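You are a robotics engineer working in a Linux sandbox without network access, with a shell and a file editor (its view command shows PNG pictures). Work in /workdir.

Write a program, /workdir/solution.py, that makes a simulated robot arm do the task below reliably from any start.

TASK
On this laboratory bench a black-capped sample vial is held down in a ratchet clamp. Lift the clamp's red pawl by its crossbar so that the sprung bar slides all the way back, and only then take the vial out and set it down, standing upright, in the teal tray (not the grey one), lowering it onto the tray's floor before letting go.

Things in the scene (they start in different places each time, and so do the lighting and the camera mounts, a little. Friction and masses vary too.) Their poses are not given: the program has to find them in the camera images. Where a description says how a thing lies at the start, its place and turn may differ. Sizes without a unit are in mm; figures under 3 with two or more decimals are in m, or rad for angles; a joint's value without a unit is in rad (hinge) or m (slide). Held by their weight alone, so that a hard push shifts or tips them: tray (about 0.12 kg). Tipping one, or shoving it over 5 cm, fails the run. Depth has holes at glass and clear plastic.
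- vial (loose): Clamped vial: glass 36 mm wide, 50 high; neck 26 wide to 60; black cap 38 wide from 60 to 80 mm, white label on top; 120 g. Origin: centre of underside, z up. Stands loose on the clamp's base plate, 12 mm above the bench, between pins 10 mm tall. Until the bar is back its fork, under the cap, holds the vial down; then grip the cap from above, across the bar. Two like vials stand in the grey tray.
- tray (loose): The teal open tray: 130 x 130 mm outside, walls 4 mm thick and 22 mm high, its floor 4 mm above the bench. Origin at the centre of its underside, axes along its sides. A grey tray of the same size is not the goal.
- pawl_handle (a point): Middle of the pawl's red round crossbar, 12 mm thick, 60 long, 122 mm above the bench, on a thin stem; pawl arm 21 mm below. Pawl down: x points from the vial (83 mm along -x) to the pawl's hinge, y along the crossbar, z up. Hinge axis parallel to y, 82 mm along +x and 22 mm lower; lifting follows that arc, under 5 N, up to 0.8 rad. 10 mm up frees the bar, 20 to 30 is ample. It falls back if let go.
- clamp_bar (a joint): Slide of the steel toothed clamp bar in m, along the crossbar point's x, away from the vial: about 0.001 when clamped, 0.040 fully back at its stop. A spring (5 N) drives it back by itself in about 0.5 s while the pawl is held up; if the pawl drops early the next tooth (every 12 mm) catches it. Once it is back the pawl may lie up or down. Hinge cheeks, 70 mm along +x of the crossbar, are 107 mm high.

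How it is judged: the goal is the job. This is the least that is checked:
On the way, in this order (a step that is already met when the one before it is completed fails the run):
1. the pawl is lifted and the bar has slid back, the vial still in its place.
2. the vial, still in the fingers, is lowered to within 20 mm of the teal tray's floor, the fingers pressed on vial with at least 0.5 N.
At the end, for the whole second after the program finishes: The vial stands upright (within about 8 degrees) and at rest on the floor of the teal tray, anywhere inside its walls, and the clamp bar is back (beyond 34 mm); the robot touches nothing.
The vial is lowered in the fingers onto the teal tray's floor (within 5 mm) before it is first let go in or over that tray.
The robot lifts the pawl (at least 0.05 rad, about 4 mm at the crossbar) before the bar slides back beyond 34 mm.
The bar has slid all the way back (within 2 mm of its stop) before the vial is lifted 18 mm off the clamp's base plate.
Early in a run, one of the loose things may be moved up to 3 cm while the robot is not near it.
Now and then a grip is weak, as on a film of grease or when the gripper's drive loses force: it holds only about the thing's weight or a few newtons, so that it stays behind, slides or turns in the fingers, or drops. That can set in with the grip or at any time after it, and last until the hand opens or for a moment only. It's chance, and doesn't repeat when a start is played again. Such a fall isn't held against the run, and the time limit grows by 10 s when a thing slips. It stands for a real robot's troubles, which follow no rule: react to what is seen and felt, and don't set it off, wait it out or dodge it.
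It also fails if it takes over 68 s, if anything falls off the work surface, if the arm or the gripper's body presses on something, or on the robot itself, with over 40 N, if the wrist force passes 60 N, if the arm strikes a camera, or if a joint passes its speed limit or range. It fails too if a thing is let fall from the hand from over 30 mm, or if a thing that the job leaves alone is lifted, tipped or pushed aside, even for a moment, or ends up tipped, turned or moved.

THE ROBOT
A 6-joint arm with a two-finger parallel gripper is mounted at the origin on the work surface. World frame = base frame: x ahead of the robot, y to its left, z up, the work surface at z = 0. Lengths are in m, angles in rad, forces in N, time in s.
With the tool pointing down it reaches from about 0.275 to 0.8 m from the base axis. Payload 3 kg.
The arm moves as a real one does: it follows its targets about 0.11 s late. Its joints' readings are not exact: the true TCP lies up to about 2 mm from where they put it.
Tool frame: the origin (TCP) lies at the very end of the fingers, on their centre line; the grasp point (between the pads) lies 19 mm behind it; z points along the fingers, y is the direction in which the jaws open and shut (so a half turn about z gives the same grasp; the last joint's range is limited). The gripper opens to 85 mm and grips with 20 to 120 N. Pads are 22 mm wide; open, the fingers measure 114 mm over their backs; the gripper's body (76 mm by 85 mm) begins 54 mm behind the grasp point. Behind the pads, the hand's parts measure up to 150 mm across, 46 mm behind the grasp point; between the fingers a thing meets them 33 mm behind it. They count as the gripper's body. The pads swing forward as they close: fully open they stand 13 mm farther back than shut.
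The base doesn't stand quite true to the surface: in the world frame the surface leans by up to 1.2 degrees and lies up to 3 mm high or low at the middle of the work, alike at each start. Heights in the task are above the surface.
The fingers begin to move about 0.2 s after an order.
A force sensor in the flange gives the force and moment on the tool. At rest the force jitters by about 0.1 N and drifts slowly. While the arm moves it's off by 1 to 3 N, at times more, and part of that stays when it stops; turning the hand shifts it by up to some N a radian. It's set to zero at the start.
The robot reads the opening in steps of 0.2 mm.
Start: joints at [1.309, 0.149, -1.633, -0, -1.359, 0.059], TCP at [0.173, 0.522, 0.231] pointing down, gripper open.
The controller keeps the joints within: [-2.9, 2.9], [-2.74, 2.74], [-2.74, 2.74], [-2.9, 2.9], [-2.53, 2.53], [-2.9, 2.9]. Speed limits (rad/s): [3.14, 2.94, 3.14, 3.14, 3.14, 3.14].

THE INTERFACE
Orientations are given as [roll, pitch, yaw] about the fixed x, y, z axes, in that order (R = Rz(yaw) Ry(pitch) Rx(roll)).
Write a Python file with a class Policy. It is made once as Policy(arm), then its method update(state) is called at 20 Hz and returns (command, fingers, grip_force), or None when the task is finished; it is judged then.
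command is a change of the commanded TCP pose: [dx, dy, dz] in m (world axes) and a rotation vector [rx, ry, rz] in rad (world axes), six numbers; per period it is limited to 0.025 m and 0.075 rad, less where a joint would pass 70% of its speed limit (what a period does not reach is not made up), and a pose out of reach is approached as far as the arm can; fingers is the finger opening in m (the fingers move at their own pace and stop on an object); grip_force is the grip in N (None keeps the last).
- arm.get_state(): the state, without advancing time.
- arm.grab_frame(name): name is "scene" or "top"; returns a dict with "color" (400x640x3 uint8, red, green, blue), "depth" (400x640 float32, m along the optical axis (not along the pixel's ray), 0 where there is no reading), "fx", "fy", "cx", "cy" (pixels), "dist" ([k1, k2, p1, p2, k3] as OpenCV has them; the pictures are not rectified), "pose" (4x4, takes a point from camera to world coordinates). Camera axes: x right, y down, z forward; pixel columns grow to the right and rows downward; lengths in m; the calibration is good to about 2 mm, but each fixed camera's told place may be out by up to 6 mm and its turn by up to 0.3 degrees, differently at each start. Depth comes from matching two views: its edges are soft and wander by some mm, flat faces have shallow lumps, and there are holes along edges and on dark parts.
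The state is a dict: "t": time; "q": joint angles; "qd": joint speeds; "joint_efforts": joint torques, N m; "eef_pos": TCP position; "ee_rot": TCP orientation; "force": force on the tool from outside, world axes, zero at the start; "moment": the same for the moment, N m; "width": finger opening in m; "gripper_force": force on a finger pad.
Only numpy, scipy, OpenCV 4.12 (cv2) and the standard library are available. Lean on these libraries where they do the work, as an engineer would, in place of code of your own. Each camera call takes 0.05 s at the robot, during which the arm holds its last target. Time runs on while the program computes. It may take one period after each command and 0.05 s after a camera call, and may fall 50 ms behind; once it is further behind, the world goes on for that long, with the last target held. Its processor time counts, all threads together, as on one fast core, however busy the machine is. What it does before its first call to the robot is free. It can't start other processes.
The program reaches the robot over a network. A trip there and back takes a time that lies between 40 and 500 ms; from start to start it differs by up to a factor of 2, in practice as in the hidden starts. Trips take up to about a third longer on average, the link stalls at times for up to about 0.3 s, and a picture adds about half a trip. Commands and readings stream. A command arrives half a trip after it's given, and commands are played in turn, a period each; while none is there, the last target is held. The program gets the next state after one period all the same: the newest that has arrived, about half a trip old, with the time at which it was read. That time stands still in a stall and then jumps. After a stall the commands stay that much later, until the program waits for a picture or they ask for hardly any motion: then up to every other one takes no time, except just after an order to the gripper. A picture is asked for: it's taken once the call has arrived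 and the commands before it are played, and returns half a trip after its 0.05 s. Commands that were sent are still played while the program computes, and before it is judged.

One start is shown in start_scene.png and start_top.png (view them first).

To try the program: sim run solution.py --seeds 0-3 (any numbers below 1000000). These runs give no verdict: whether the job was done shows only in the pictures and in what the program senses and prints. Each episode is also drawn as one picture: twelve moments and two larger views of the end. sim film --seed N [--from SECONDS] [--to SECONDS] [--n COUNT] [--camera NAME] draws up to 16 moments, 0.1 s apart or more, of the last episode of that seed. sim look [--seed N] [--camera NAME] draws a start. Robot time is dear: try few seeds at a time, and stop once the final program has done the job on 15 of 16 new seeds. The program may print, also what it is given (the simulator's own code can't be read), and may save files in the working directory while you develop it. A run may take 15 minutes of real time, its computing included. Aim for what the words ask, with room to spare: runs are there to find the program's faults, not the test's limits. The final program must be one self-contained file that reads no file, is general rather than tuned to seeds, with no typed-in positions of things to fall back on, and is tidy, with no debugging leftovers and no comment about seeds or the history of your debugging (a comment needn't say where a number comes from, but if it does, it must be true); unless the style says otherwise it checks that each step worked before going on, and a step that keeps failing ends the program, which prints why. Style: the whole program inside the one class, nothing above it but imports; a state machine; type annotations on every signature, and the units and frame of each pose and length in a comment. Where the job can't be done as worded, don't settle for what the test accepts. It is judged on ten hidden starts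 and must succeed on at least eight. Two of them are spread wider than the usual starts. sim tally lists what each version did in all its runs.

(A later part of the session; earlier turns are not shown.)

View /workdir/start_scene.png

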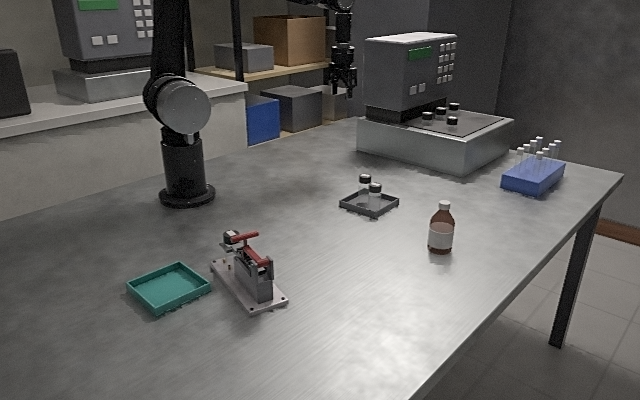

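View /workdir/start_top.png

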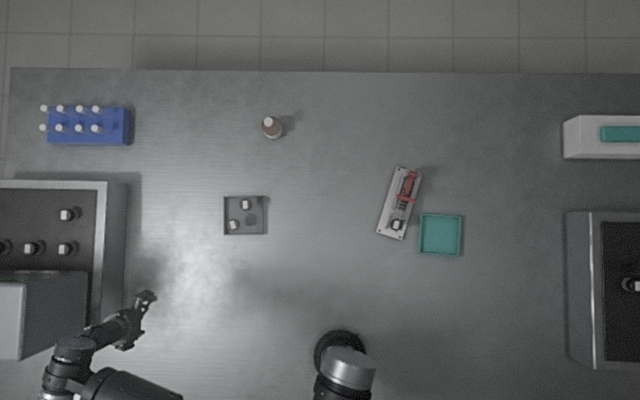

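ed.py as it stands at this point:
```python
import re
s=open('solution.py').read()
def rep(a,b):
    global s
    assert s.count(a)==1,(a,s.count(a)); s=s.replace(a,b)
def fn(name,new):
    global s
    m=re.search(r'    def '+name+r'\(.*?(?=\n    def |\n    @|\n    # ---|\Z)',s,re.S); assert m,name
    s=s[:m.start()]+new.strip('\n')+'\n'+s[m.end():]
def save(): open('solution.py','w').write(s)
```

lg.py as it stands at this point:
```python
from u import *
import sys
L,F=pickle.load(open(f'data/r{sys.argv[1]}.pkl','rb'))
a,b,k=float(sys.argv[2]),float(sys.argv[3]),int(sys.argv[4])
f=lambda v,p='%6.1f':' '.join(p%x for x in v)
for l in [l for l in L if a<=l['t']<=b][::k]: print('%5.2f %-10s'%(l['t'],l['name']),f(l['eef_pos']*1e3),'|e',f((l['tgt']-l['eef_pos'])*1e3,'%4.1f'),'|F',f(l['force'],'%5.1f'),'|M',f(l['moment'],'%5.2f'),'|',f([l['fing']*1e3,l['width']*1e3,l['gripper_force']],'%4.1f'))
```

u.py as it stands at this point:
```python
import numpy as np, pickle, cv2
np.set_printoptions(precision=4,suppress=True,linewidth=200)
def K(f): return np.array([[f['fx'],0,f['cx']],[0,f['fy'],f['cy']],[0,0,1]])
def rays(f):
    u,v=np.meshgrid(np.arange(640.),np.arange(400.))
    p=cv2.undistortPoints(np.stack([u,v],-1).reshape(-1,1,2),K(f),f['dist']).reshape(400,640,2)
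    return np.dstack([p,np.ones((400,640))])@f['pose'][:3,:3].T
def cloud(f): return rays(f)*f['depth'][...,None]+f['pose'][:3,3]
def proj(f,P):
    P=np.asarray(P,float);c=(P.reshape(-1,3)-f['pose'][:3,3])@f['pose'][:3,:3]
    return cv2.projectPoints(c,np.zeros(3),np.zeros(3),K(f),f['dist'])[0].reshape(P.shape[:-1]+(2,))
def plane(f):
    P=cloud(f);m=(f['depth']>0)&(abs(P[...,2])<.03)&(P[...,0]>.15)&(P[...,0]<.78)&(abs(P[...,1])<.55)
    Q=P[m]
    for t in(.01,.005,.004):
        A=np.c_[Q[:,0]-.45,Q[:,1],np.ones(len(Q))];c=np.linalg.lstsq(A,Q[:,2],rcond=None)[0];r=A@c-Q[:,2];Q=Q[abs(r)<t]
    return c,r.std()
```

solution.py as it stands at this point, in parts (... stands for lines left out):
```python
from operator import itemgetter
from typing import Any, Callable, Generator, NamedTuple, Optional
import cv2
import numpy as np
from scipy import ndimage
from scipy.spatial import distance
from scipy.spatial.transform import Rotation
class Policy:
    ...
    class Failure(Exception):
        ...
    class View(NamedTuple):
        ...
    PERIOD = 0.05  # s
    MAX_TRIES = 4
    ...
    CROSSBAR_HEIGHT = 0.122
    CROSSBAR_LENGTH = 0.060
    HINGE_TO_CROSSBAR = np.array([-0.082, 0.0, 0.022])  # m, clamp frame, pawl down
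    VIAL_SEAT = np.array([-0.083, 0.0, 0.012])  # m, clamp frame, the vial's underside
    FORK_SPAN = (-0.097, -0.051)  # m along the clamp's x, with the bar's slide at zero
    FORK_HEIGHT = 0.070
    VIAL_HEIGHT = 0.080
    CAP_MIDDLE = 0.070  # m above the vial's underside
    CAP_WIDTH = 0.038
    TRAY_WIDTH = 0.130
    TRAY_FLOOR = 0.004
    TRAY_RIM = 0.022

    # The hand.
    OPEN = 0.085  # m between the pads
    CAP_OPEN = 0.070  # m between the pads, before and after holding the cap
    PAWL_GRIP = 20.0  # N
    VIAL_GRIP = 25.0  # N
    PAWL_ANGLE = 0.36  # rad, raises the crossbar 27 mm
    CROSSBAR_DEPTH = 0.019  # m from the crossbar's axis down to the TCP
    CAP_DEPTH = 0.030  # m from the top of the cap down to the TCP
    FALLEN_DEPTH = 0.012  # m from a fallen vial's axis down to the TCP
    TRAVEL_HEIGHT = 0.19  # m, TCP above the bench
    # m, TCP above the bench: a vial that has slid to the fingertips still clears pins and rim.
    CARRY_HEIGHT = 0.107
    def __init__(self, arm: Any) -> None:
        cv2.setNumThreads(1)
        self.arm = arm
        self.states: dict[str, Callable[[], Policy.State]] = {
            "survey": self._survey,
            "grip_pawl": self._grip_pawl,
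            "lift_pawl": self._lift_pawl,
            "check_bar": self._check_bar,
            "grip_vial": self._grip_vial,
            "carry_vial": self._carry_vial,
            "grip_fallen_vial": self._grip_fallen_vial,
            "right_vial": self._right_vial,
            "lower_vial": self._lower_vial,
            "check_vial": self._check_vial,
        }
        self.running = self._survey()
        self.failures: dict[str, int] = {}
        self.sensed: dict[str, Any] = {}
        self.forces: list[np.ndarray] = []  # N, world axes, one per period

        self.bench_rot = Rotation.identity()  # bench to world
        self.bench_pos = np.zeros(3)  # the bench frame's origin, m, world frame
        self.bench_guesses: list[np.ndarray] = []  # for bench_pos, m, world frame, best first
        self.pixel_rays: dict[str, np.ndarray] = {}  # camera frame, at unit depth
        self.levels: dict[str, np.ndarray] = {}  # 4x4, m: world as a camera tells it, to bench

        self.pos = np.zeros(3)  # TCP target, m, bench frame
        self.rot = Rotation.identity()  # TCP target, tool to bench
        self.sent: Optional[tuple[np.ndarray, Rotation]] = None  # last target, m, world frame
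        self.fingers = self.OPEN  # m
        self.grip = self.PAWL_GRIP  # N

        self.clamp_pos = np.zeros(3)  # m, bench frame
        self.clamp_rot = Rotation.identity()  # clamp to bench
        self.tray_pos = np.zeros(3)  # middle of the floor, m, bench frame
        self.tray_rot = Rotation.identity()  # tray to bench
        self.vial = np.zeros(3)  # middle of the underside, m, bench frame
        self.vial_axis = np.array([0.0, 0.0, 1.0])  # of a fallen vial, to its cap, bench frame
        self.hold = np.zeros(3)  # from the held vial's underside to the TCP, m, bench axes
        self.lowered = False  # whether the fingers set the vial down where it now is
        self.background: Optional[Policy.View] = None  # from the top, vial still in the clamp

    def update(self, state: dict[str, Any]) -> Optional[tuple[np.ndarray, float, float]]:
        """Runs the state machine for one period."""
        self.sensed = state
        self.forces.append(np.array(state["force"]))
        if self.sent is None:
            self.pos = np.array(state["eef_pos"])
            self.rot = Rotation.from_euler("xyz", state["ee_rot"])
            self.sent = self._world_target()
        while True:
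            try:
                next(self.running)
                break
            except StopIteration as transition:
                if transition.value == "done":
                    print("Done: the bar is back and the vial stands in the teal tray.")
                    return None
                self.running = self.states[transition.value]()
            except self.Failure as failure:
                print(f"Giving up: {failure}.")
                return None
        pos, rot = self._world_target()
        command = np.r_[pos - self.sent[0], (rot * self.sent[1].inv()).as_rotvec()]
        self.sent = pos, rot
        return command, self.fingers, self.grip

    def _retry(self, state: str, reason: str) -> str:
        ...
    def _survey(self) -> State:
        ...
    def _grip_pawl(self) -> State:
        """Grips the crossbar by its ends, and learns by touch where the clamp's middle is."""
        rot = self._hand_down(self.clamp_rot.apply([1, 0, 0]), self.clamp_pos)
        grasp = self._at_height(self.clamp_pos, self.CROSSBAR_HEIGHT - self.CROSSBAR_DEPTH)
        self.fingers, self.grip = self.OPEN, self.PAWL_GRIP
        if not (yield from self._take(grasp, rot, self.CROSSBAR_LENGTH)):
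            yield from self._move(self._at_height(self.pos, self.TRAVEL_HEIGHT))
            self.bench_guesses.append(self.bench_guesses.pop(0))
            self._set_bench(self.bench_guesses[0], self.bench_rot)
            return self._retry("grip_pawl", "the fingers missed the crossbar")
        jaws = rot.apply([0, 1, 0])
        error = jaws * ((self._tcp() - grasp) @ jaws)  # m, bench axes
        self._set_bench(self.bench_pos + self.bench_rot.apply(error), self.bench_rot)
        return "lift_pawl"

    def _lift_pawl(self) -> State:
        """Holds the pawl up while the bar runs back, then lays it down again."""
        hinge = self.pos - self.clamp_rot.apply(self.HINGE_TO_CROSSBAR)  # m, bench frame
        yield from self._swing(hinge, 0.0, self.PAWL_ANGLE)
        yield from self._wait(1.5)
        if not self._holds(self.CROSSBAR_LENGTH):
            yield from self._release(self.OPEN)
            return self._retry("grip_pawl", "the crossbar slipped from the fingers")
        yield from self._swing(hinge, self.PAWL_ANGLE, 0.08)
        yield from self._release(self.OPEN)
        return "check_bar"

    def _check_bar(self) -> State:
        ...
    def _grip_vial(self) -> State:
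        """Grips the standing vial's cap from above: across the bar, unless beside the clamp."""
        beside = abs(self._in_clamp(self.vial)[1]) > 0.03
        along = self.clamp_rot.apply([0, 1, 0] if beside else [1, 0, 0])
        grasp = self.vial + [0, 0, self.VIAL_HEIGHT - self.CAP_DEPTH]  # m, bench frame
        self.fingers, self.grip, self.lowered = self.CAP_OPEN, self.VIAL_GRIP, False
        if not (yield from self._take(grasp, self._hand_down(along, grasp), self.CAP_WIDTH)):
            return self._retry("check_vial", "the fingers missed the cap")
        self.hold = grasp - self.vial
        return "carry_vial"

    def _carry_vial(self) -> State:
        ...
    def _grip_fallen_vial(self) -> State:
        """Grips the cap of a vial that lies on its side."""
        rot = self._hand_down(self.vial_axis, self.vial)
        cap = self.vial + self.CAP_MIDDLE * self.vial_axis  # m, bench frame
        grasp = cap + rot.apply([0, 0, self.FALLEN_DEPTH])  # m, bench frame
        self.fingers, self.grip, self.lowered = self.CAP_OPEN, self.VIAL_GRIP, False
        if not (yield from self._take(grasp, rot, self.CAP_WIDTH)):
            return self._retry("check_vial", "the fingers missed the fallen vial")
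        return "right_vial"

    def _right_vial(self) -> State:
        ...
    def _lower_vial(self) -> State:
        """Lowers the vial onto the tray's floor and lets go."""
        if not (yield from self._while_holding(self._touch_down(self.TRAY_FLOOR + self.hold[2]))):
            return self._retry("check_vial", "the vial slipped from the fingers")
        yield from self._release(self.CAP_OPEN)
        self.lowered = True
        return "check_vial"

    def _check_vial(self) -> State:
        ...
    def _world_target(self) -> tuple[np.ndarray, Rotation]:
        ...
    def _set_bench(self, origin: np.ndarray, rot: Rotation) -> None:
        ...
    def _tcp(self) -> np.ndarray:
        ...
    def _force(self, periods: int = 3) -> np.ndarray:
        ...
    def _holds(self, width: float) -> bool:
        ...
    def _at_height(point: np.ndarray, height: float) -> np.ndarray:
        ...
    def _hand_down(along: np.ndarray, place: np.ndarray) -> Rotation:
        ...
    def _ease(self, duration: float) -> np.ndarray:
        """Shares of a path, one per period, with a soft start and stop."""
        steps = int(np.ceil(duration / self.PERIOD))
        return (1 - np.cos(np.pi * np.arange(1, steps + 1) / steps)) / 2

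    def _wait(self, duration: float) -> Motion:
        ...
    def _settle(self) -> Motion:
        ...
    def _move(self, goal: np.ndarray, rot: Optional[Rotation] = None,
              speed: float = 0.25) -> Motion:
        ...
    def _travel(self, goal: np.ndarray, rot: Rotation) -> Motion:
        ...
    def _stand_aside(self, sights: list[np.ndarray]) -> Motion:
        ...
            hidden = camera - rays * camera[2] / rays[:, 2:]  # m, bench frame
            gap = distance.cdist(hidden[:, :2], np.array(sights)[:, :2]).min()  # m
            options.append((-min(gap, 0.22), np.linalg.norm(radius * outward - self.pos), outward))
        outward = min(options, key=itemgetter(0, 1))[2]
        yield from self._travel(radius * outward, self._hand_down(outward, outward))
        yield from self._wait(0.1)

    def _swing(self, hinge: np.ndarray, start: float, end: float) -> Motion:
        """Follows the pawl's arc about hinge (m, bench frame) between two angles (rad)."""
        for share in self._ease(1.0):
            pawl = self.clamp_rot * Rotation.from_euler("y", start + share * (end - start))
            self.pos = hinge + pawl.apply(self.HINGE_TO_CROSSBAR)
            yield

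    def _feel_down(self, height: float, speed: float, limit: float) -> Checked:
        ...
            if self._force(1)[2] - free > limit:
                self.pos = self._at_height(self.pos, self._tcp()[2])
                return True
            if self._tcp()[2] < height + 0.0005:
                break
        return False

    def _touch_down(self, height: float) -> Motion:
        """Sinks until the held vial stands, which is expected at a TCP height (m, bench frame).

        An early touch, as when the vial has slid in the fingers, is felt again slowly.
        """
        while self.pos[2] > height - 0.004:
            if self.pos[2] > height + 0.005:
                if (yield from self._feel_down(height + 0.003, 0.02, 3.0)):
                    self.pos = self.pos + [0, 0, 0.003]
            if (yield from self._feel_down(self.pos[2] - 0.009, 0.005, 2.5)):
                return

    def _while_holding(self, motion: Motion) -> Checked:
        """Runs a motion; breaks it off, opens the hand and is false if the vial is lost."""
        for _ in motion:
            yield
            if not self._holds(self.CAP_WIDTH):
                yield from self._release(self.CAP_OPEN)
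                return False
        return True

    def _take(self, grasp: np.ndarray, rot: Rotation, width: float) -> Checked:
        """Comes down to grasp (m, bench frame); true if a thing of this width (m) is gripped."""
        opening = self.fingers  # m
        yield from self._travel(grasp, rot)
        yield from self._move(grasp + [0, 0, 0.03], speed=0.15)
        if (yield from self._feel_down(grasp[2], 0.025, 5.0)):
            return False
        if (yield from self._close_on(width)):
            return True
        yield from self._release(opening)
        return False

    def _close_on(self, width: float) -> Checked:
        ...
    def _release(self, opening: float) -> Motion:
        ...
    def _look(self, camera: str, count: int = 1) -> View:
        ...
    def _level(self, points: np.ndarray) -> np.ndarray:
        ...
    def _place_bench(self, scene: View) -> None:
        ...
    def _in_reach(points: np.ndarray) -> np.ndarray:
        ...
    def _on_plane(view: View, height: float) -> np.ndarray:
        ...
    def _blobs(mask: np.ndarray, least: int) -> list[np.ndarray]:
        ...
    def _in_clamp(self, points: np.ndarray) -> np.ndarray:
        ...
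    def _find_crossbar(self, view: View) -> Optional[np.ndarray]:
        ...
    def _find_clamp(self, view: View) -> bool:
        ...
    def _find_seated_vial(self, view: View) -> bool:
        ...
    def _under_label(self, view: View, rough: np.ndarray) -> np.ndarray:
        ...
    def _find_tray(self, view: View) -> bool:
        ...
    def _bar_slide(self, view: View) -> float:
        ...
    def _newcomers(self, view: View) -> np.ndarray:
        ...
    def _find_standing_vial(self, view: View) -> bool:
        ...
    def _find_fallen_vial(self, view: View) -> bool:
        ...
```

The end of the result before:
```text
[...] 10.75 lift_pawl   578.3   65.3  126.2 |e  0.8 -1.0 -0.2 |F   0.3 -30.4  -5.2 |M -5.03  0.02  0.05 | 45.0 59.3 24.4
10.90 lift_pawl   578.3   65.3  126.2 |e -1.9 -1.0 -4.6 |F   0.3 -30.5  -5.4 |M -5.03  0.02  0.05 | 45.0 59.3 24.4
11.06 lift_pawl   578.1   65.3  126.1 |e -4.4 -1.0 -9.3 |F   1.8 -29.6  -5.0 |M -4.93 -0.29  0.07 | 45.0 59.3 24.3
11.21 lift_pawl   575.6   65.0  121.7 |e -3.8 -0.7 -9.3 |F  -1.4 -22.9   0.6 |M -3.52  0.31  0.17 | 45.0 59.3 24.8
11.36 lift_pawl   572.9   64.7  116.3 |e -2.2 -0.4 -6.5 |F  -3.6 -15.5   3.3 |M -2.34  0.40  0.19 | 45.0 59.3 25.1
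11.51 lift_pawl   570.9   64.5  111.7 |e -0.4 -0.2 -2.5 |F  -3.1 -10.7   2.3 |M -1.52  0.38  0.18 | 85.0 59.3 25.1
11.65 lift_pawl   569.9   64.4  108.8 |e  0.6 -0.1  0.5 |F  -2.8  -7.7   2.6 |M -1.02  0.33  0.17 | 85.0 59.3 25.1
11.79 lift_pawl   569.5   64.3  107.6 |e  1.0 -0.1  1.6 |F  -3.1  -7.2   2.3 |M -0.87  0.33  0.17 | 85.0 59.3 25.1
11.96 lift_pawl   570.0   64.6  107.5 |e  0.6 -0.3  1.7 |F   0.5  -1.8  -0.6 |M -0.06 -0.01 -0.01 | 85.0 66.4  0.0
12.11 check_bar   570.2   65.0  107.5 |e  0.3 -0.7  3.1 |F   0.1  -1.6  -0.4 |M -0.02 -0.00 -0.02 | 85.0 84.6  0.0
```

```bash
cd /workdir; python - <<'E'
from ed import *
fn('_close_on','''
    def _close_on(self, width: float, margin: float) -> Checked:
        """Closes on a thing of this width (m), slowly over the last margin (m) of opening."""
        yield from self._settle()
        self.free_force = self._force()
        self.fingers = width + margin
        gripped = 0  # periods
        for _ in range(100):
            self.fingers = self.fingers - 0.0004 if self.fingers > width - 0.002 else width - 0.015
            self._give_way(width)
            yield
            if self.sensed["width"] < width - 0.008:
                return False
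            gripped = gripped + 1 if self.fingers < width - 0.01 and self._holds(width) else 0
            if gripped >= 12:
                return True
        return False

    def _side_push(self) -> float:
        """The force along the jaws' travel since they began to close, N."""
        return float((self._force(1) - self.free_force) @ self.rot.apply([0, 1, 0]))

    def _give_way(self, width: float) -> None:
        """Steps the hand sideways to centre it on a thing of this width (m) that pushes a pad."""
        push = self._side_push()
        if abs(push) > 2.5:
            jaws = self.rot.apply([0, 1, 0])
            slack = max(self.sensed["width"] - width, 0.0)  # m
            offset = (self._tcp() - self.pos) @ jaws + np.sign(push) * slack / 2  # m
            self.pos = self.pos + jaws * np.clip(offset + push * self.GIVE, -0.0015, 0.0015)
''')
fn('_swing','''
    def _swing(self, start: float, end: float) -> Motion:
        """Follows the crossbar's arc between two pawl angles (rad), giving way sideways."""
        angles = start + (end - start) * np.r_[0.0, self._ease(1.2)]
        pawl = self.clamp_rot * Rotation.from_euler("y", angles[:, None])
        for step in np.diff(pawl.apply(self.HINGE_TO_CROSSBAR), axis=0):  # m, bench axes
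            self.pos = self.pos + step
            self._give_way(self.CROSSBAR_LENGTH)
            yield
''')
rep('''        hinge = self.pos - self.clamp_rot.apply(self.HINGE_TO_CROSSBAR)  # m, bench frame
''','')
rep("_swing(hinge, 0.0","_swing(0.0");rep("_swing(hinge, self","_swing(self")
rep("error = jaws * ((self._tcp() - grasp) @ jaws)  # m, bench axes","flex = self._side_push() * self.FLEX  # m\n        error = jaws * ((self._tcp() - grasp) @ jaws + flex)  # m, bench axes")
rep("    PAWL_ANGLE =","    FLEX = 5e-5  # m/N that the hand bends sideways without the joints showing it\n    GIVE = 1.3e-4  # m/N that the TCP target yields to a sideways push\n    PAWL_ANGLE =")
rep("one per period\n\n","one per period\n        self.free_force = np.zeros(3)  # N, bench axes, read just before the fingers closed\n\n")
rep("def _take(self, grasp: np.ndarray, rot: Rotation, width: float) -> Checked:","def _take(self, grasp: np.ndarray, rot: Rotation, width: float, doubt: float) -> Checked:")
rep('''true if a thing of this width (m) is gripped."""''','''true if a thing of this width (m) is gripped.

        The thing may lie up to doubt (m) to one side.
        """''')
rep("self._close_on(width))","self._close_on(width, 2 * doubt))")
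rep("rot, self.CROSSBAR_LENGTH))","rot, self.CROSSBAR_LENGTH, 0.01))")
rep('''        if not (yield from self._take(grasp, self._hand_down(along, grasp), self.CAP_WIDTH)):''','''        if not (yield from self._take(grasp, self._hand_down(along, grasp), self.CAP_WIDTH, 0.005)):''')
rep("rot, self.CAP_WIDTH))","rot, self.CAP_WIDTH, 0.005))")
save()
E
cat solution.py tail.py > dev.py; sim run dev.py --seeds 1-3;  sim run dev.py --seeds 5-7
```

```text
seed 1: ran (32.56 s, 0.05 s of it while the program computed)
  peaks (forces smoothed over 0.04 s; joint_speed as a share of its limit): {'wrist_N': 20.99, 'joint_speed': 0.32}
  printed:
    slide 0.041
    touch at -0.2 mm
    Done: the bar is back and the vial stands in the teal tray.
    log 94088 corr [ 0.7708 -6.1924 -0.0752] clamp [0.5728 0.2056] tray [0.5259 0.3526] vial-tray [-1.6508  1.7282 -1.5866]
    grip_pawl@0.0 F21 | lift_pawl@8.7 F24 g21 | check_bar@13.1 F4 | grip_vial@14.9 F11 | carry_vial@21.2 F11 g24 | lower_vial@24.0 F12 g25 | check_vial@28.9 F5
seed 2: ran (34.34 s, 0.1 s of it while the program computed)
  peaks (forces smoothed over 0.04 s; joint_speed as a share of its limit): {'wrist_N': 36.63, 'joint_speed': 0.29}
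  printed:
    slide 0.041
    touch at 0.8 mm
    Done: the bar is back and the vial stands in the teal tray.
    log 9218 corr [-0.7955 -3.6733 -0.021 ] clamp [ 0.521  -0.0486] tray [ 0.5219 -0.1938] vial-tray [-0.088  -2.0482 -0.5954]
    grip_pawl@0.0 F39 | lift_pawl@9.6 F35 g16 | check_bar@14.0 F3 | grip_vial@15.9 F11 | carry_vial@22.9 F11 g24 | lower_vial@26.0 F14 g25 | check_vial@30.7 F3
seed 3: ran (36.58 s, 0.14 s of it while the program computed)
  peaks (forces smoothed over 0.04 s; joint_speed as a share of its limit): {'wrist_N': 27.0, 'joint_speed': 0.33}
  printed:
    slide 0.042
    touch at -0.7 mm
    Done: the bar is back and the vial stands in the teal tray.
    log 39636 corr [-0.0015  0.2729  0.0009] clamp [0.5683 0.063 ] tray [ 0.5078 -0.3535] vial-tray [ 1.0179 -0.9316 -0.4458]
    grip_pawl@0.0 F16 | lift_pawl@9.5 F30 g19 | check_bar@14.0 F3 | grip_vial@15.9 F10 | carry_vial@22.9 F10 g24 | lower_vial@27.6 F13 g25 | check_vial@32.8 F4
seed 1 drawn, picture: /workdir/pics/film_14_1.png
seed 2 drawn, picture: /workdir/pics/film_14_2.png
seed 3 drawn, picture: /workdir/pics/film_14_3.png
3 run
seed 5: ran (36.17 s, 0.05 s of it while the program computed)
  peaks (forces smoothed over 0.04 s; joint_speed as a share of its limit): {'wrist_N': 25.15, 'joint_speed': 0.29}
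  printed:
    slide 0.043000000000000003
    touch at 0.2 mm
    Done: the bar is back and the vial stands in the teal tray.
    log 92194 corr [-0.0827 -0.4915 -0.0011] clamp [ 0.5256 -0.0453] tray [ 0.3117 -0.2557] vial-tray [-1.1818  0.054  -0.2114]
    grip_pawl@0.0 F9 | lift_pawl@9.8 F20 g20 | check_bar@14.3 F5 | grip_vial@16.1 F11 | carry_vial@23.2 F11 g24 | lower_vial@26.7 F25 g25 | check_vial@31.9 F6
seed 6: ran (35.3 s, 0.12 s of it while the program computed)
  peaks (forces smoothed over 0.04 s; joint_speed as a share of its limit): {'wrist_N': 26.76, 'joint_speed': 0.29}
  printed:
    slide 0.0405
    touch at 0.1 mm
    Done: the bar is back and the vial stands in the teal tray.
    log 64197 corr [ 0.8727 -2.6397 -0.0239] clamp [ 0.5423 -0.0215] tray [ 0.3923 -0.2954] vial-tray [ 1.8649 -1.7988 -0.8598]
    grip_pawl@0.0 F23 | lift_pawl@9.5 F28 g18 | check_bar@14.0 F5 | grip_vial@15.7 F11 | carry_vial@22.6 F11 g24 | lower_vial@26.1 F16 g25 | check_vial@31.0 F6
seed 7: ran (34.3 s, 0.07 s of it while the program computed)
  peaks (forces smoothed over 0.04 s; joint_speed as a share of its limit): {'wrist_N': 24.74, 'joint_speed': 0.27}
  printed:
    slide 0.0405
    touch at 0.4 mm
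    Done: the bar is back and the vial stands in the teal tray.
    log 59512 corr [ 0.8989  1.9896 -0.0023] clamp [ 0.606  -0.0276] tray [0.419 0.17 ] vial-tray [-0.4987 -0.4099  0.2624]
    grip_pawl@0.0 F9 | lift_pawl@9.5 F29 g21 | check_bar@14.0 F4 | grip_vial@15.8 F10 | carry_vial@22.2 F10 g24 | lower_vial@25.4 F17 g25 | check_vial@30.0 F4
seed 5 drawn, picture: /workdir/pics/film_17_5.png
seed 6 drawn, picture: /workdir/pics/film_17_6.png
seed 7 drawn, picture: /workdir/pics/film_17_7.png
3 run
```

```bash
cd /workdir; python lg.py 9218 7.7 10.6 3; echo; python lg.py 92194 30.5 32 2
```

```text
 7.70 grip_pawl   518.7  -49.1  103.7 |e -0.0 -0.8 -0.3 |F  -2.0  -0.5  -0.2 |M -0.00 -0.03 -0.01 | 67.2 70.5  0.0
 7.85 grip_pawl   518.7  -49.1  103.7 |e -0.0 -0.8 -0.3 |F  -2.0  -0.7  -0.2 |M  0.00 -0.03 -0.03 | 66.0 69.2  0.0
 8.00 grip_pawl   518.7  -49.2  103.7 |e -0.3 -2.2 -0.4 |F  -3.9  -5.3   3.8 |M -0.82  0.41 -0.05 | 64.8 68.1  2.1
 8.16 grip_pawl   518.6  -49.3  103.8 |e -0.9 -5.2 -0.4 |F -10.0 -12.5  11.0 |M -2.46  1.56 -0.12 | 63.6 67.0  6.7
 8.30 grip_pawl   518.5  -49.5  103.8 |e -1.0 -5.7 -0.5 |F -16.6 -19.9  18.0 |M -4.00  2.78 -0.23 | 62.4 65.8 11.0
 8.45 grip_pawl   518.5  -50.4  103.8 |e -0.8 -4.1 -0.4 |F  -9.4 -13.7  11.1 |M -2.58  1.66 -0.12 | 61.2 64.5  7.1
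 8.59 grip_pawl   518.5  -51.0  103.8 |e -0.8 -3.8 -0.5 |F -10.2 -15.5  13.2 |M -2.89  1.76 -0.11 | 60.0 63.4  7.7
 8.75 grip_pawl   518.4  -51.2  103.9 |e -0.9 -4.4 -0.5 |F -15.9 -23.8  21.1 |M -4.59  2.83 -0.17 | 58.8 62.3 12.4
 8.90 grip_pawl   518.4  -51.7  103.9 |e -0.9 -3.7 -0.5 |F -14.6 -23.3  22.4 |M -4.60  2.77 -0.13 | 57.6 61.2 12.3
 9.05 grip_pawl   518.3  -52.4  103.9 |e -0.8 -3.0 -0.5 |F -13.0 -22.5  21.2 |M -4.39  2.41 -0.08 | 45.0 59.9 11.7
 9.20 grip_pawl   518.3  -52.5  103.9 |e -0.8 -2.9 -0.6 |F -14.3 -21.3  24.0 |M -4.28  2.58 -0.09 | 45.0 59.7 16.3
 9.35 grip_pawl   518.3  -52.5  103.9 |e -0.8 -2.9 -0.6 |F -14.0 -21.3  23.8 |M -4.28  2.59 -0.08 | 45.0 59.7 16.3
 9.50 grip_pawl   518.3  -52.5  103.9 |e -0.8 -2.9 -0.6 |F -13.9 -21.2  23.8 |M -4.27  2.58 -0.08 | 45.0 59.7 16.3
 9.65 lift_pawl   518.3  -52.5  103.9 |e -0.5 -3.0  0.6 |F -14.3 -21.5  23.9 |M -4.28  2.58 -0.09 | 45.0 59.7 16.3
 9.80 lift_pawl   518.3  -52.5  103.9 |e  0.5 -3.2  3.7 |F -14.0 -21.5  24.1 |M -4.28  2.58 -0.09 | 45.0 59.7 16.3
 9.94 lift_pawl   518.3  -52.5  103.9 |e  2.2 -3.6  8.4 |F -14.1 -21.7  24.1 |M -4.28  2.58 -0.08 | 45.0 59.7 16.3
10.10 lift_pawl   518.2  -52.5  104.0 |e  4.7 -4.0 13.6 |F  -2.5 -22.8  16.4 |M -4.48  0.47 -0.07 | 45.0 59.5 17.6
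10.25 lift_pawl   518.4  -52.5  105.6 |e  7.2 -4.8 17.2 |F   1.5 -24.9  -8.6 |M -4.36 -0.54  0.09 | 45.0 59.3 23.3
10.40 lift_pawl   519.7  -52.7  109.9 |e  8.6 -4.6 17.1 |F  -0.5 -20.9  -9.9 |M -3.40 -0.22  0.30 | 45.0 59.3 23.7
10.55 lift_pawl   521.8  -53.2  115.5 |e  8.3 -4.5 14.2 |F  -4.2 -20.3  -4.0 |M -3.32  0.58  0.21 | 45.0 59.3 24.3

30.50 lower_vial  311.9 -258.3   58.0 |e -0.0 -0.2 -2.2 |F   3.2  -1.2  -1.0 |M -0.05 -0.20 -0.11 | 23.0 37.2 25.3
30.61 lower_vial  312.2 -258.4   58.0 |e -0.3 -0.0 -2.7 |F   3.3  -1.2  -0.8 |M -0.04 -0.20 -0.09 | 23.0 37.2 25.3
30.69 lower_vial  312.5 -258.7   57.9 |e -0.6  0.2 -3.0 |F   2.7  -1.1  -1.1 |M -0.06 -0.18 -0.08 | 23.0 37.2 25.3
30.81 lower_vial  312.3 -258.5   57.0 |e -0.4  0.1 -2.7 |F   3.0  -1.3  -0.8 |M -0.07 -0.16 -0.07 | 23.0 37.2 25.3
30.91 lower_vial  311.6 -258.5   56.0 |e  0.3  0.0 -2.2 |F   3.4  -1.8  -1.6 |M -0.10 -0.23 -0.09 | 23.0 37.2 25.3
31.00 lower_vial  311.5 -258.6   55.6 |e  0.4  0.1 -2.2 |F   3.4  -1.2  -2.0 |M -0.11 -0.24 -0.10 | 23.0 37.2 25.3
31.11 lower_vial  311.6 -258.6   55.2 |e  0.2  0.2 -2.3 |F   3.2  -1.4  -1.5 |M -0.09 -0.21 -0.08 | 23.0 37.2 25.3
31.21 lower_vial  311.7 -258.7   54.8 |e  0.2  0.2 -0.0 |F   2.1  -0.6   6.7 |M  0.05 -0.06 -0.09 | 70.0 37.2 26.0
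31.30 lower_vial  311.7 -258.7   54.8 |e  0.2  0.3  0.0 |F   1.4  -0.1  13.9 |M  0.21  0.11 -0.08 | 70.0 37.2 26.6
31.40 lower_vial  311.9 -258.9   54.7 |e -0.0  0.4  0.1 |F   1.2   0.5  21.5 |M  0.33  0.19 -0.09 | 70.0 37.2 27.2
31.50 lower_vial  312.0 -258.9   54.7 |e -0.1  0.5  0.1 |F   0.7   0.6  24.8 |M  0.40  0.23 -0.09 | 70.0 37.2 27.5
31.59 lower_vial  312.0 -258.9   54.7 |e -0.1  0.5  0.1 |F   0.8   0.8  24.9 |M  0.39  0.24 -0.09 | 70.0 37.2 27.5
31.71 lower_vial  311.9 -258.8   54.5 |e  0.0  0.4  0.3 |F   3.4  -1.1   0.5 |M -0.08 -0.23 -0.08 | 70.0 49.1  0.0
31.81 lower_vial  311.8 -258.8   54.5 |e  0.1  0.3  0.3 |F   2.7  -1.1  -0.2 |M -0.08 -0.18 -0.08 | 70.0 63.8  0.0
31.90 check_vial  311.8 -258.8   54.5 |e  0.2  0.3  6.2 |F   3.0  -1.2  -0.1 |M -0.08 -0.20 -0.08 | 70.0 69.9  0.0
32.00 check_vial  311.8 -258.8   54.5 |e  0.4  0.2 22.8 |F   2.6  -1.1  -0.3 |M -0.08 -0.19 -0.09 | 70.0 69.9  0.0
```

```bash
cd /workdir; python - <<'E'
from ed import *
fn('_touch_down','''
    def _touch_down(self, height: float) -> Motion:
        """Sinks until the held vial stands, which is expected at a TCP height (m, bench frame).

        The pace is slow wherever a vial that has slid in the fingers could meet the floor. A
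        weak grip feels no firm touch, so the descent ends a little below the expected height.
        """
        earliest = self.TRAY_FLOOR + self.VIAL_HEIGHT + 0.002  # m, TCP above the bench
        yield from self._move(self._at_height(self.pos, earliest), speed=0.05)
        free = self._force()[2]  # N
        for _ in range(self.MAX_TRIES):
            if not (yield from self._feel_down(height - 0.008, 0.0055, 3.5)):
                return
            yield from self._wait(0.3)
            if self._force(5)[2] - free > 5.0:
                return
        raise self.Failure("the vial does not come to rest on the tray's floor")
''')
rep("    VIAL_GRIP = 25.0  # N\n","");rep("PAWL_GRIP = 20.0","GRIP = 20.0")
rep("        self.grip = self.PAWL_GRIP  # N\n","")
rep("self.fingers, self.grip = self.OPEN, self.PAWL_GRIP","self.fingers = self.OPEN")
rep("command, self.fingers, self.grip","command, self.fingers, self.GRIP")
import ed
ed.s=ed.s.replace("self.fingers, self.grip, self.lowered = self.CAP_OPEN, self.VIAL_GRIP, False","self.fingers, self.lowered = self.CAP_OPEN, False")
save()
E
cat > fault.py <<'E'

_B2=Policy
class Policy(_B2):
    def once(s,k):
        if k in MODES: MODES.remove(k); print('INJECT',k); return True
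    def _lift_pawl(s):
        if s.once('nolift'):
            yield from s._release(s.OPEN); return 'check_bar'
        return (yield from super()._lift_pawl())
    def _grip_vial(s):
        if s.once('shallow'):
            s.CAP_DEPTH=.014; r=yield from super()._grip_vial(); s.CAP_DEPTH=.03; s.hold[2]=.05; return r
        return (yield from super()._grip_vial())
    def _carry_vial(s):
        if s.once('drop'):
            g=super()._carry_vial(); d=False
            while True:
                try: next(g)
                except StopIteration as e: return e.value
                if not d and np.linalg.norm((s.pos-s.tray_pos)[:2])<DIST: s.fingers=.046; d=True
                yield
        if s.once('topple'):
            yield from super()._carry_vial()
            p=s.tray_pos*FR+s.vial*(1-FR)
            r=Rotation.from_euler('z',YAW)*s.rot
            r=r*Rotation.from_euler('y',TILT)
            yield from s._move(s._at_height(p,.107),r)
            yield from s._move(s._at_height(p,.064)); yield from s._wait(.4)
            yield from s._release(.08); return 'check_vial'
        return (yield from super()._carry_vial())
E
t(){ (cat solution.py tail.py; echo "$2"; cat fault.py) > devf.py; sim run devf.py --seeds $1; }
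t 5 "MODES=['nolift','shallow']"; t 3 "MODES=['drop'];DIST=.25"; t 0 "MODES=['topple'];FR=.5;YAW=.4;TILT=.75"
```

```text
seed 5: stopped at 45.23 s: the program stopped with an error, or used up its computing time (45.23 s, 0.14 s of it while the program computed)
  peaks (forces smoothed over 0.04 s; joint_speed as a share of its limit): {'wrist_N': 27.63, 'joint_speed': 0.29}
  printed:
    Traceback (most recent call last):
      File "/workdir/devf.py", line 689, in update
        l=s.L[a:max(b,a+1)]; o.append('%s@%.1f F%.0f'%(n,l[0]['t'],max(np.linalg.norm(x['force']) for x in l))+(' g%.0f'%min(x['gripper_force'] for x in l if x['fing']<.05) if n in('lift_pawl','carry_vial','lower_vial','right_vial') else ''))
                                                                                                                         ~~~^^^^^^^^^^^^^^^^^^^^^^^^^^^^^^^^^^^^^^^^^^^^^^^^
    ValueError: min() iterable argument is empty
    INJECT nolift
    slide 0.003
    Trying again at 12.3 s: the bar is not back.
    slide 0.043000000000000003
    INJECT shallow
    touch at 16.0 mm
    Done: the bar is back and the vial stands in the teal tray.
    log 92194 corr [0.0031 0.0184 0.    ] clamp [ 0.5256 -0.0453] tray [ 0.3117 -0.2554] vial-tray [-1.0451 -0.2094 -0.6884]
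seed 5 drawn, picture: /workdir/pics/film_18_5.png
1 run
seed 3: ran (51.54 s, 0.12 s of it while the program computed)
  peaks (forces smoothed over 0.04 s; joint_speed as a share of its limit): {'wrist_N': 19.33, 'joint_speed': 0.56}
  printed:
    slide 0.042
    INJECT drop
    Trying again at 26.7 s: the vial slipped from the fingers.
    touch at -5.6 mm
    Done: the bar is back and the vial stands in the teal tray.
    log 39636 corr [-0.0037  0.6651  0.002 ] clamp [0.5683 0.063 ] tray [ 0.5078 -0.3535] vial-tray [ 6.4937  7.8639 -1.0183]
    grip_pawl@0.0 F6 | lift_pawl@9.4 F21 g21 | check_bar@13.9 F3 | grip_vial@15.8 F9 | carry_vial@22.8 F9 g5 | check_vial@26.7 F4 | grip_fallen_vial@28.4 F4 | right_vial@35.3 F5 g20 | lower_vial@40.5 F14 g20 | check_vial@46.0 F3
seed 3 drawn, picture: /workdir/pics/film_19_3.png
1 run
seed 0: ran (55.02 s, 0.07 s of it while the program computed)
  peaks (forces smoothed over 0.04 s; joint_speed as a share of its limit): {'wrist_N': 26.76, 'joint_speed': 0.57}
  printed:
    slide 0.041
    INJECT topple
    touch at -4.9 mm
    Done: the bar is back and the vial stands in the teal tray.
    log 65776 corr [-0.9308 -1.9989  0.0002] clamp [ 0.5668 -0.1097] tray [ 0.4848 -0.4295] vial-tray [6.9714 4.1168 0.8596]
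    grip_pawl@0.0 F29 | lift_pawl@9.7 F29 g17 | check_bar@14.1 F9 | grip_vial@16.0 F12 | carry_vial@22.9 F12 g19 | check_vial@29.8 F8 | grip_fallen_vial@32.0 F9 | right_vial@38.9 F10 g19 | lower_vial@44.3 F9 g20 | check_vial@49.6 F10
seed 0 drawn, picture: /workdir/pics/film_20_0.png
1 run
```

View /workdir/pics/film_19_3.png

```bash
cd /workdir; python lg.py 39636 43.5 46.5 3; python - <<'E'
from u import *
for h in (39636,65776):
    L,F=pickle.load(open(f'data/r{h}.pkl','rb'))
    for l in [l for l in L if l['t']>34][::20]: print('%.1f'%l['t'],l['name'],l['q'].round(2))
E
```

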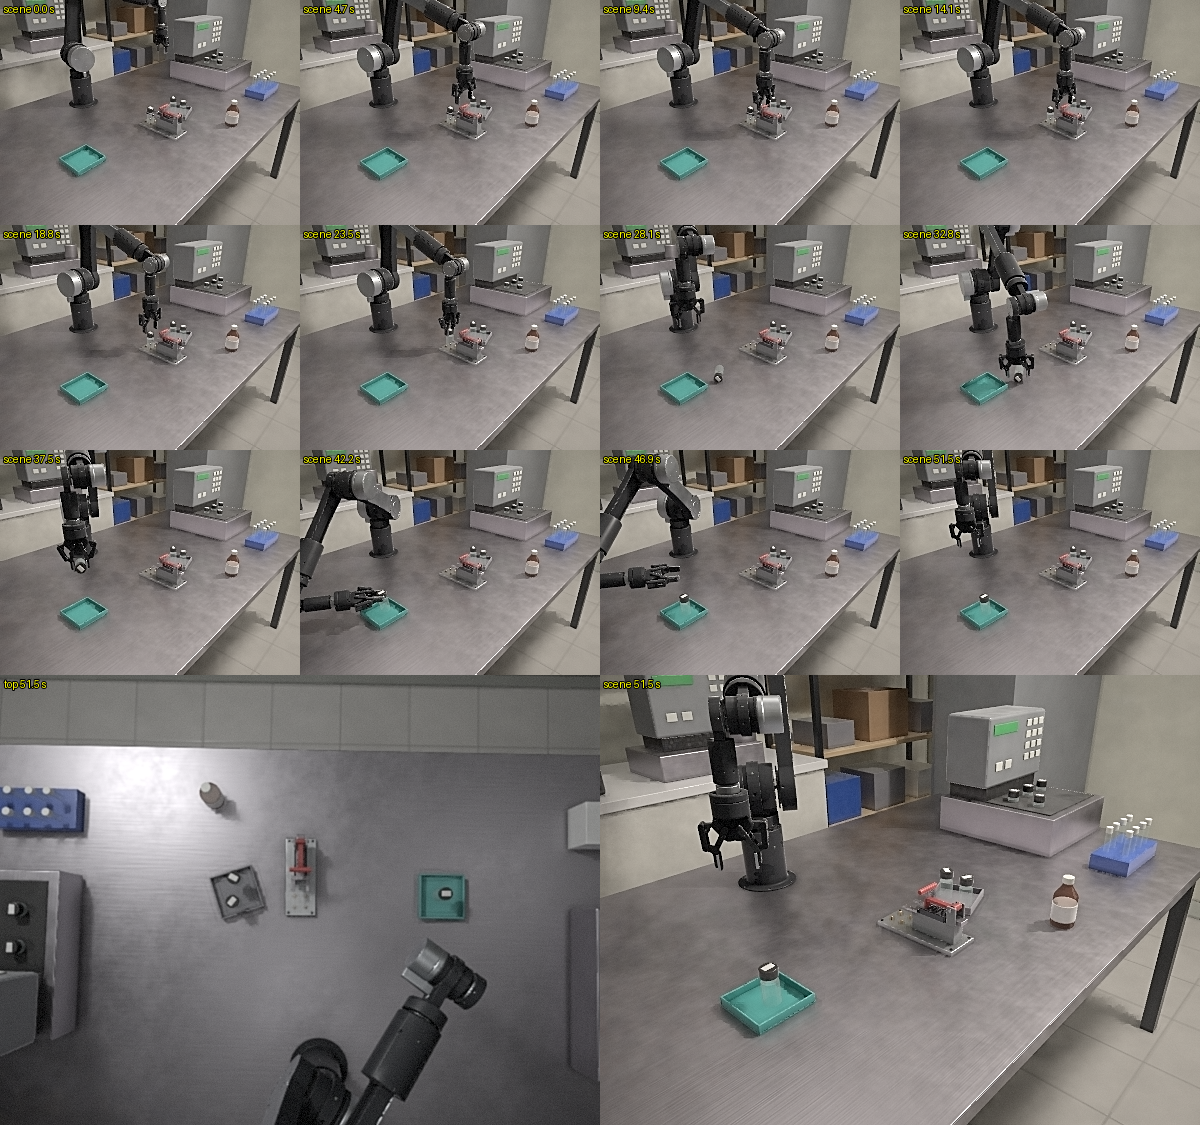

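```text
43.52 lower_vial  514.4 -342.2   76.4 |e -0.1 -0.2 -2.5 |F  -0.8  -1.3  -0.3 |M -0.68  0.46  0.00 | 23.0 37.2 20.3
43.67 lower_vial  514.4 -342.2   75.7 |e -0.1 -0.2 -2.6 |F  -0.8  -2.0  -0.6 |M -0.67  0.46  0.00 | 23.0 37.2 20.3
43.82 lower_vial  514.4 -342.2   74.9 |e -0.1 -0.2 -2.7 |F  -1.3  -1.4  -1.0 |M -0.67  0.45  0.02 | 23.0 37.2 20.3
43.96 lower_vial  514.6 -342.3   74.1 |e -0.3 -0.1 -2.6 |F  -0.7  -1.3  -0.4 |M -0.68  0.46  0.01 | 23.0 37.2 20.3
44.12 lower_vial  514.3 -342.2   72.9 |e -0.0 -0.2 -2.2 |F  -0.9  -1.1  -0.7 |M -0.70  0.44  0.01 | 23.0 37.2 20.3
44.27 lower_vial  514.3 -342.2   72.1 |e -0.1 -0.2 -2.3 |F  -0.4  -1.1  -0.6 |M -0.68  0.45  0.02 | 23.0 37.2 20.3
44.42 lower_vial  514.3 -342.2   71.4 |e -0.1 -0.2 -2.4 |F  -0.6  -1.2  -0.8 |M -0.69  0.46  0.01 | 23.0 37.2 20.3
44.57 lower_vial  514.3 -342.2   70.7 |e -0.1 -0.2 -2.5 |F  -1.2  -0.8  -0.7 |M -0.70  0.46  0.02 | 23.0 37.2 20.3
44.72 lower_vial  514.3 -342.2   70.0 |e -0.1 -0.2 -2.6 |F  -0.6  -1.0  -0.9 |M -0.69  0.46  0.02 | 23.0 37.2 20.3
44.87 lower_vial  514.5 -342.3   69.1 |e -0.2 -0.1 -2.6 |F  -1.0  -1.6  -0.9 |M -0.68  0.45  0.02 | 23.0 37.2 20.3
45.01 lower_vial  514.6 -342.4   68.3 |e -0.4 -0.1 -2.6 |F  -1.1  -1.2   1.5 |M -0.37  0.26  0.03 | 23.0 37.2 20.2
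45.16 lower_vial  514.7 -342.6   68.1 |e -0.4  0.1  0.1 |F  -1.2   0.0   8.3 |M  0.76 -0.42  0.21 | 23.0 37.2 20.1
45.32 lower_vial  514.8 -342.8   67.9 |e -0.6  0.4  0.3 |F  -0.9   0.8  13.4 |M  1.57 -0.92  0.26 | 23.0 37.2 20.0
45.46 lower_vial  514.8 -342.8   67.9 |e -0.6  0.4  0.3 |F  -0.9   1.0  13.4 |M  1.56 -0.92  0.25 | 70.0 37.2 20.0
45.62 lower_vial  514.8 -342.8   67.9 |e -0.6  0.4  0.3 |F  -1.2   1.4  13.3 |M  1.55 -0.95  0.26 | 70.0 37.2 20.0
45.77 lower_vial  514.8 -342.8   67.9 |e -0.6  0.4  0.3 |F  -1.1   1.0  13.4 |M  1.57 -0.93  0.24 | 70.0 37.2 20.0
45.92 lower_vial  514.5 -342.7   67.3 |e -0.2  0.2  0.9 |F  -0.6  -0.8  -0.2 |M -0.55  0.37  0.02 | 70.0 57.7  0.0
46.06 check_vial  514.5 -342.7   67.3 |e -0.2  0.2  6.8 |F  -0.5  -1.4   0.3 |M -0.52  0.36  0.01 | 70.0 69.9  0.0
46.20 check_vial  514.5 -342.7   67.3 |e  0.3  0.2 35.2 |F  -0.8  -1.4   0.1 |M -0.54  0.36  0.01 | 70.0 69.9  0.0
46.37 check_vial  514.2 -342.2   68.6 |e  1.2 -0.5 73.7 |F  -0.2  -0.9  -0.8 |M -0.58  0.38  0.00 | 70.0 69.9  0.0
34.0 grip_fallen_vial [-0.35  0.61 -1.53  0.05 -1.11  0.46]
35.0 grip_fallen_vial [-0.35  0.61 -1.53  0.05 -1.11  0.46]
36.0 right_vial [-0.35  0.5  -1.49  0.05 -1.26  0.46]
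37.0 right_vial [-0.49  0.37 -1.45  0.   -1.35  0.16]
38.0 right_vial [-0.68  0.21 -1.65  0.32 -1.11 -0.45]
39.0 right_vial [-1.08  0.57 -1.55  1.17 -1.57 -1.89]
40.0 right_vial [-1.07  0.92 -1.25  1.29 -1.94 -2.21]
41.0 lower_vial [-1.07  1.07 -1.19  1.26 -1.92 -2.3 ]
42.0 lower_vial [-1.07  1.11 -1.17  1.25 -1.91 -2.32]
43.0 lower_vial [-1.07  1.12 -1.16  1.25 -1.91 -2.33]
44.0 lower_vial [-1.07  1.13 -1.16  1.25 -1.91 -2.33]
45.0 lower_vial [-1.07  1.14 -1.15  1.25 -1.91 -2.34]
46.0 check_vial [-1.07  1.14 -1.15  1.25 -1.91 -2.34]
47.0 check_vial [-1.07  0.91 -1.25  1.29 -1.94 -2.2 ]
48.0 check_vial [-1.13  0.39 -1.76  1.12 -1.52 -1.84]
49.0 check_vial [-0.77 -0.25 -2.09  0.25 -1.16 -0.35]
34.0 grip_fallen_vial [-0.45  0.12 -1.75 -0.01 -1.29 -0.36]
35.0 grip_fallen_vial [-0.44  0.29 -1.88 -0.   -1.   -0.36]
36.0 grip_fallen_vial [-0.44  0.31 -1.89 -0.   -0.96 -0.36]
37.0 grip_fallen_vial [-0.44  0.33 -1.9  -0.   -0.93 -0.36]
38.0 grip_fallen_vial [-0.44  0.33 -1.9  -0.   -0.93 -0.36]
39.0 right_vial [-0.44  0.33 -1.9  -0.   -0.93 -0.36]
40.0 right_vial [-0.44  0.12 -1.76 -0.   -1.29 -0.35]
41.0 right_vial [-0.66  0.45 -1.35 -0.   -1.36  0.07]
42.0 right_vial [-0.88  0.8  -0.91  0.46 -1.84  0.34]
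43.0 right_vial [-1.14  1.   -1.    1.19 -1.99  0.92]
44.0 right_vial [-1.18  1.04 -1.11  1.31 -1.94  0.96]
45.0 lower_vial [-1.18  1.16 -1.06  1.28 -1.92  0.9 ]
46.0 lower_vial [-1.18  1.17 -1.05  1.28 -1.92  0.89]
47.0 lower_vial [-1.18  1.18 -1.04  1.28 -1.92  0.88]
48.0 lower_vial [-1.18  1.19 -1.04  1.28 -1.92  0.88]
49.0 lower_vial [-1.18  1.2  -1.03  1.28 -1.92  0.87]
50.0 check_vial [-1.18  1.18 -1.05  1.28 -1.92  0.89]
51.0 check_vial [-1.17  0.96 -1.12  1.26 -1.97  0.94]
52.0 check_vial [-0.99  0.55 -1.35  0.58 -1.83  0.32]
53.0 check_vial [-0.66 -0.14 -1.99  0.04 -1.35  0.07]
```

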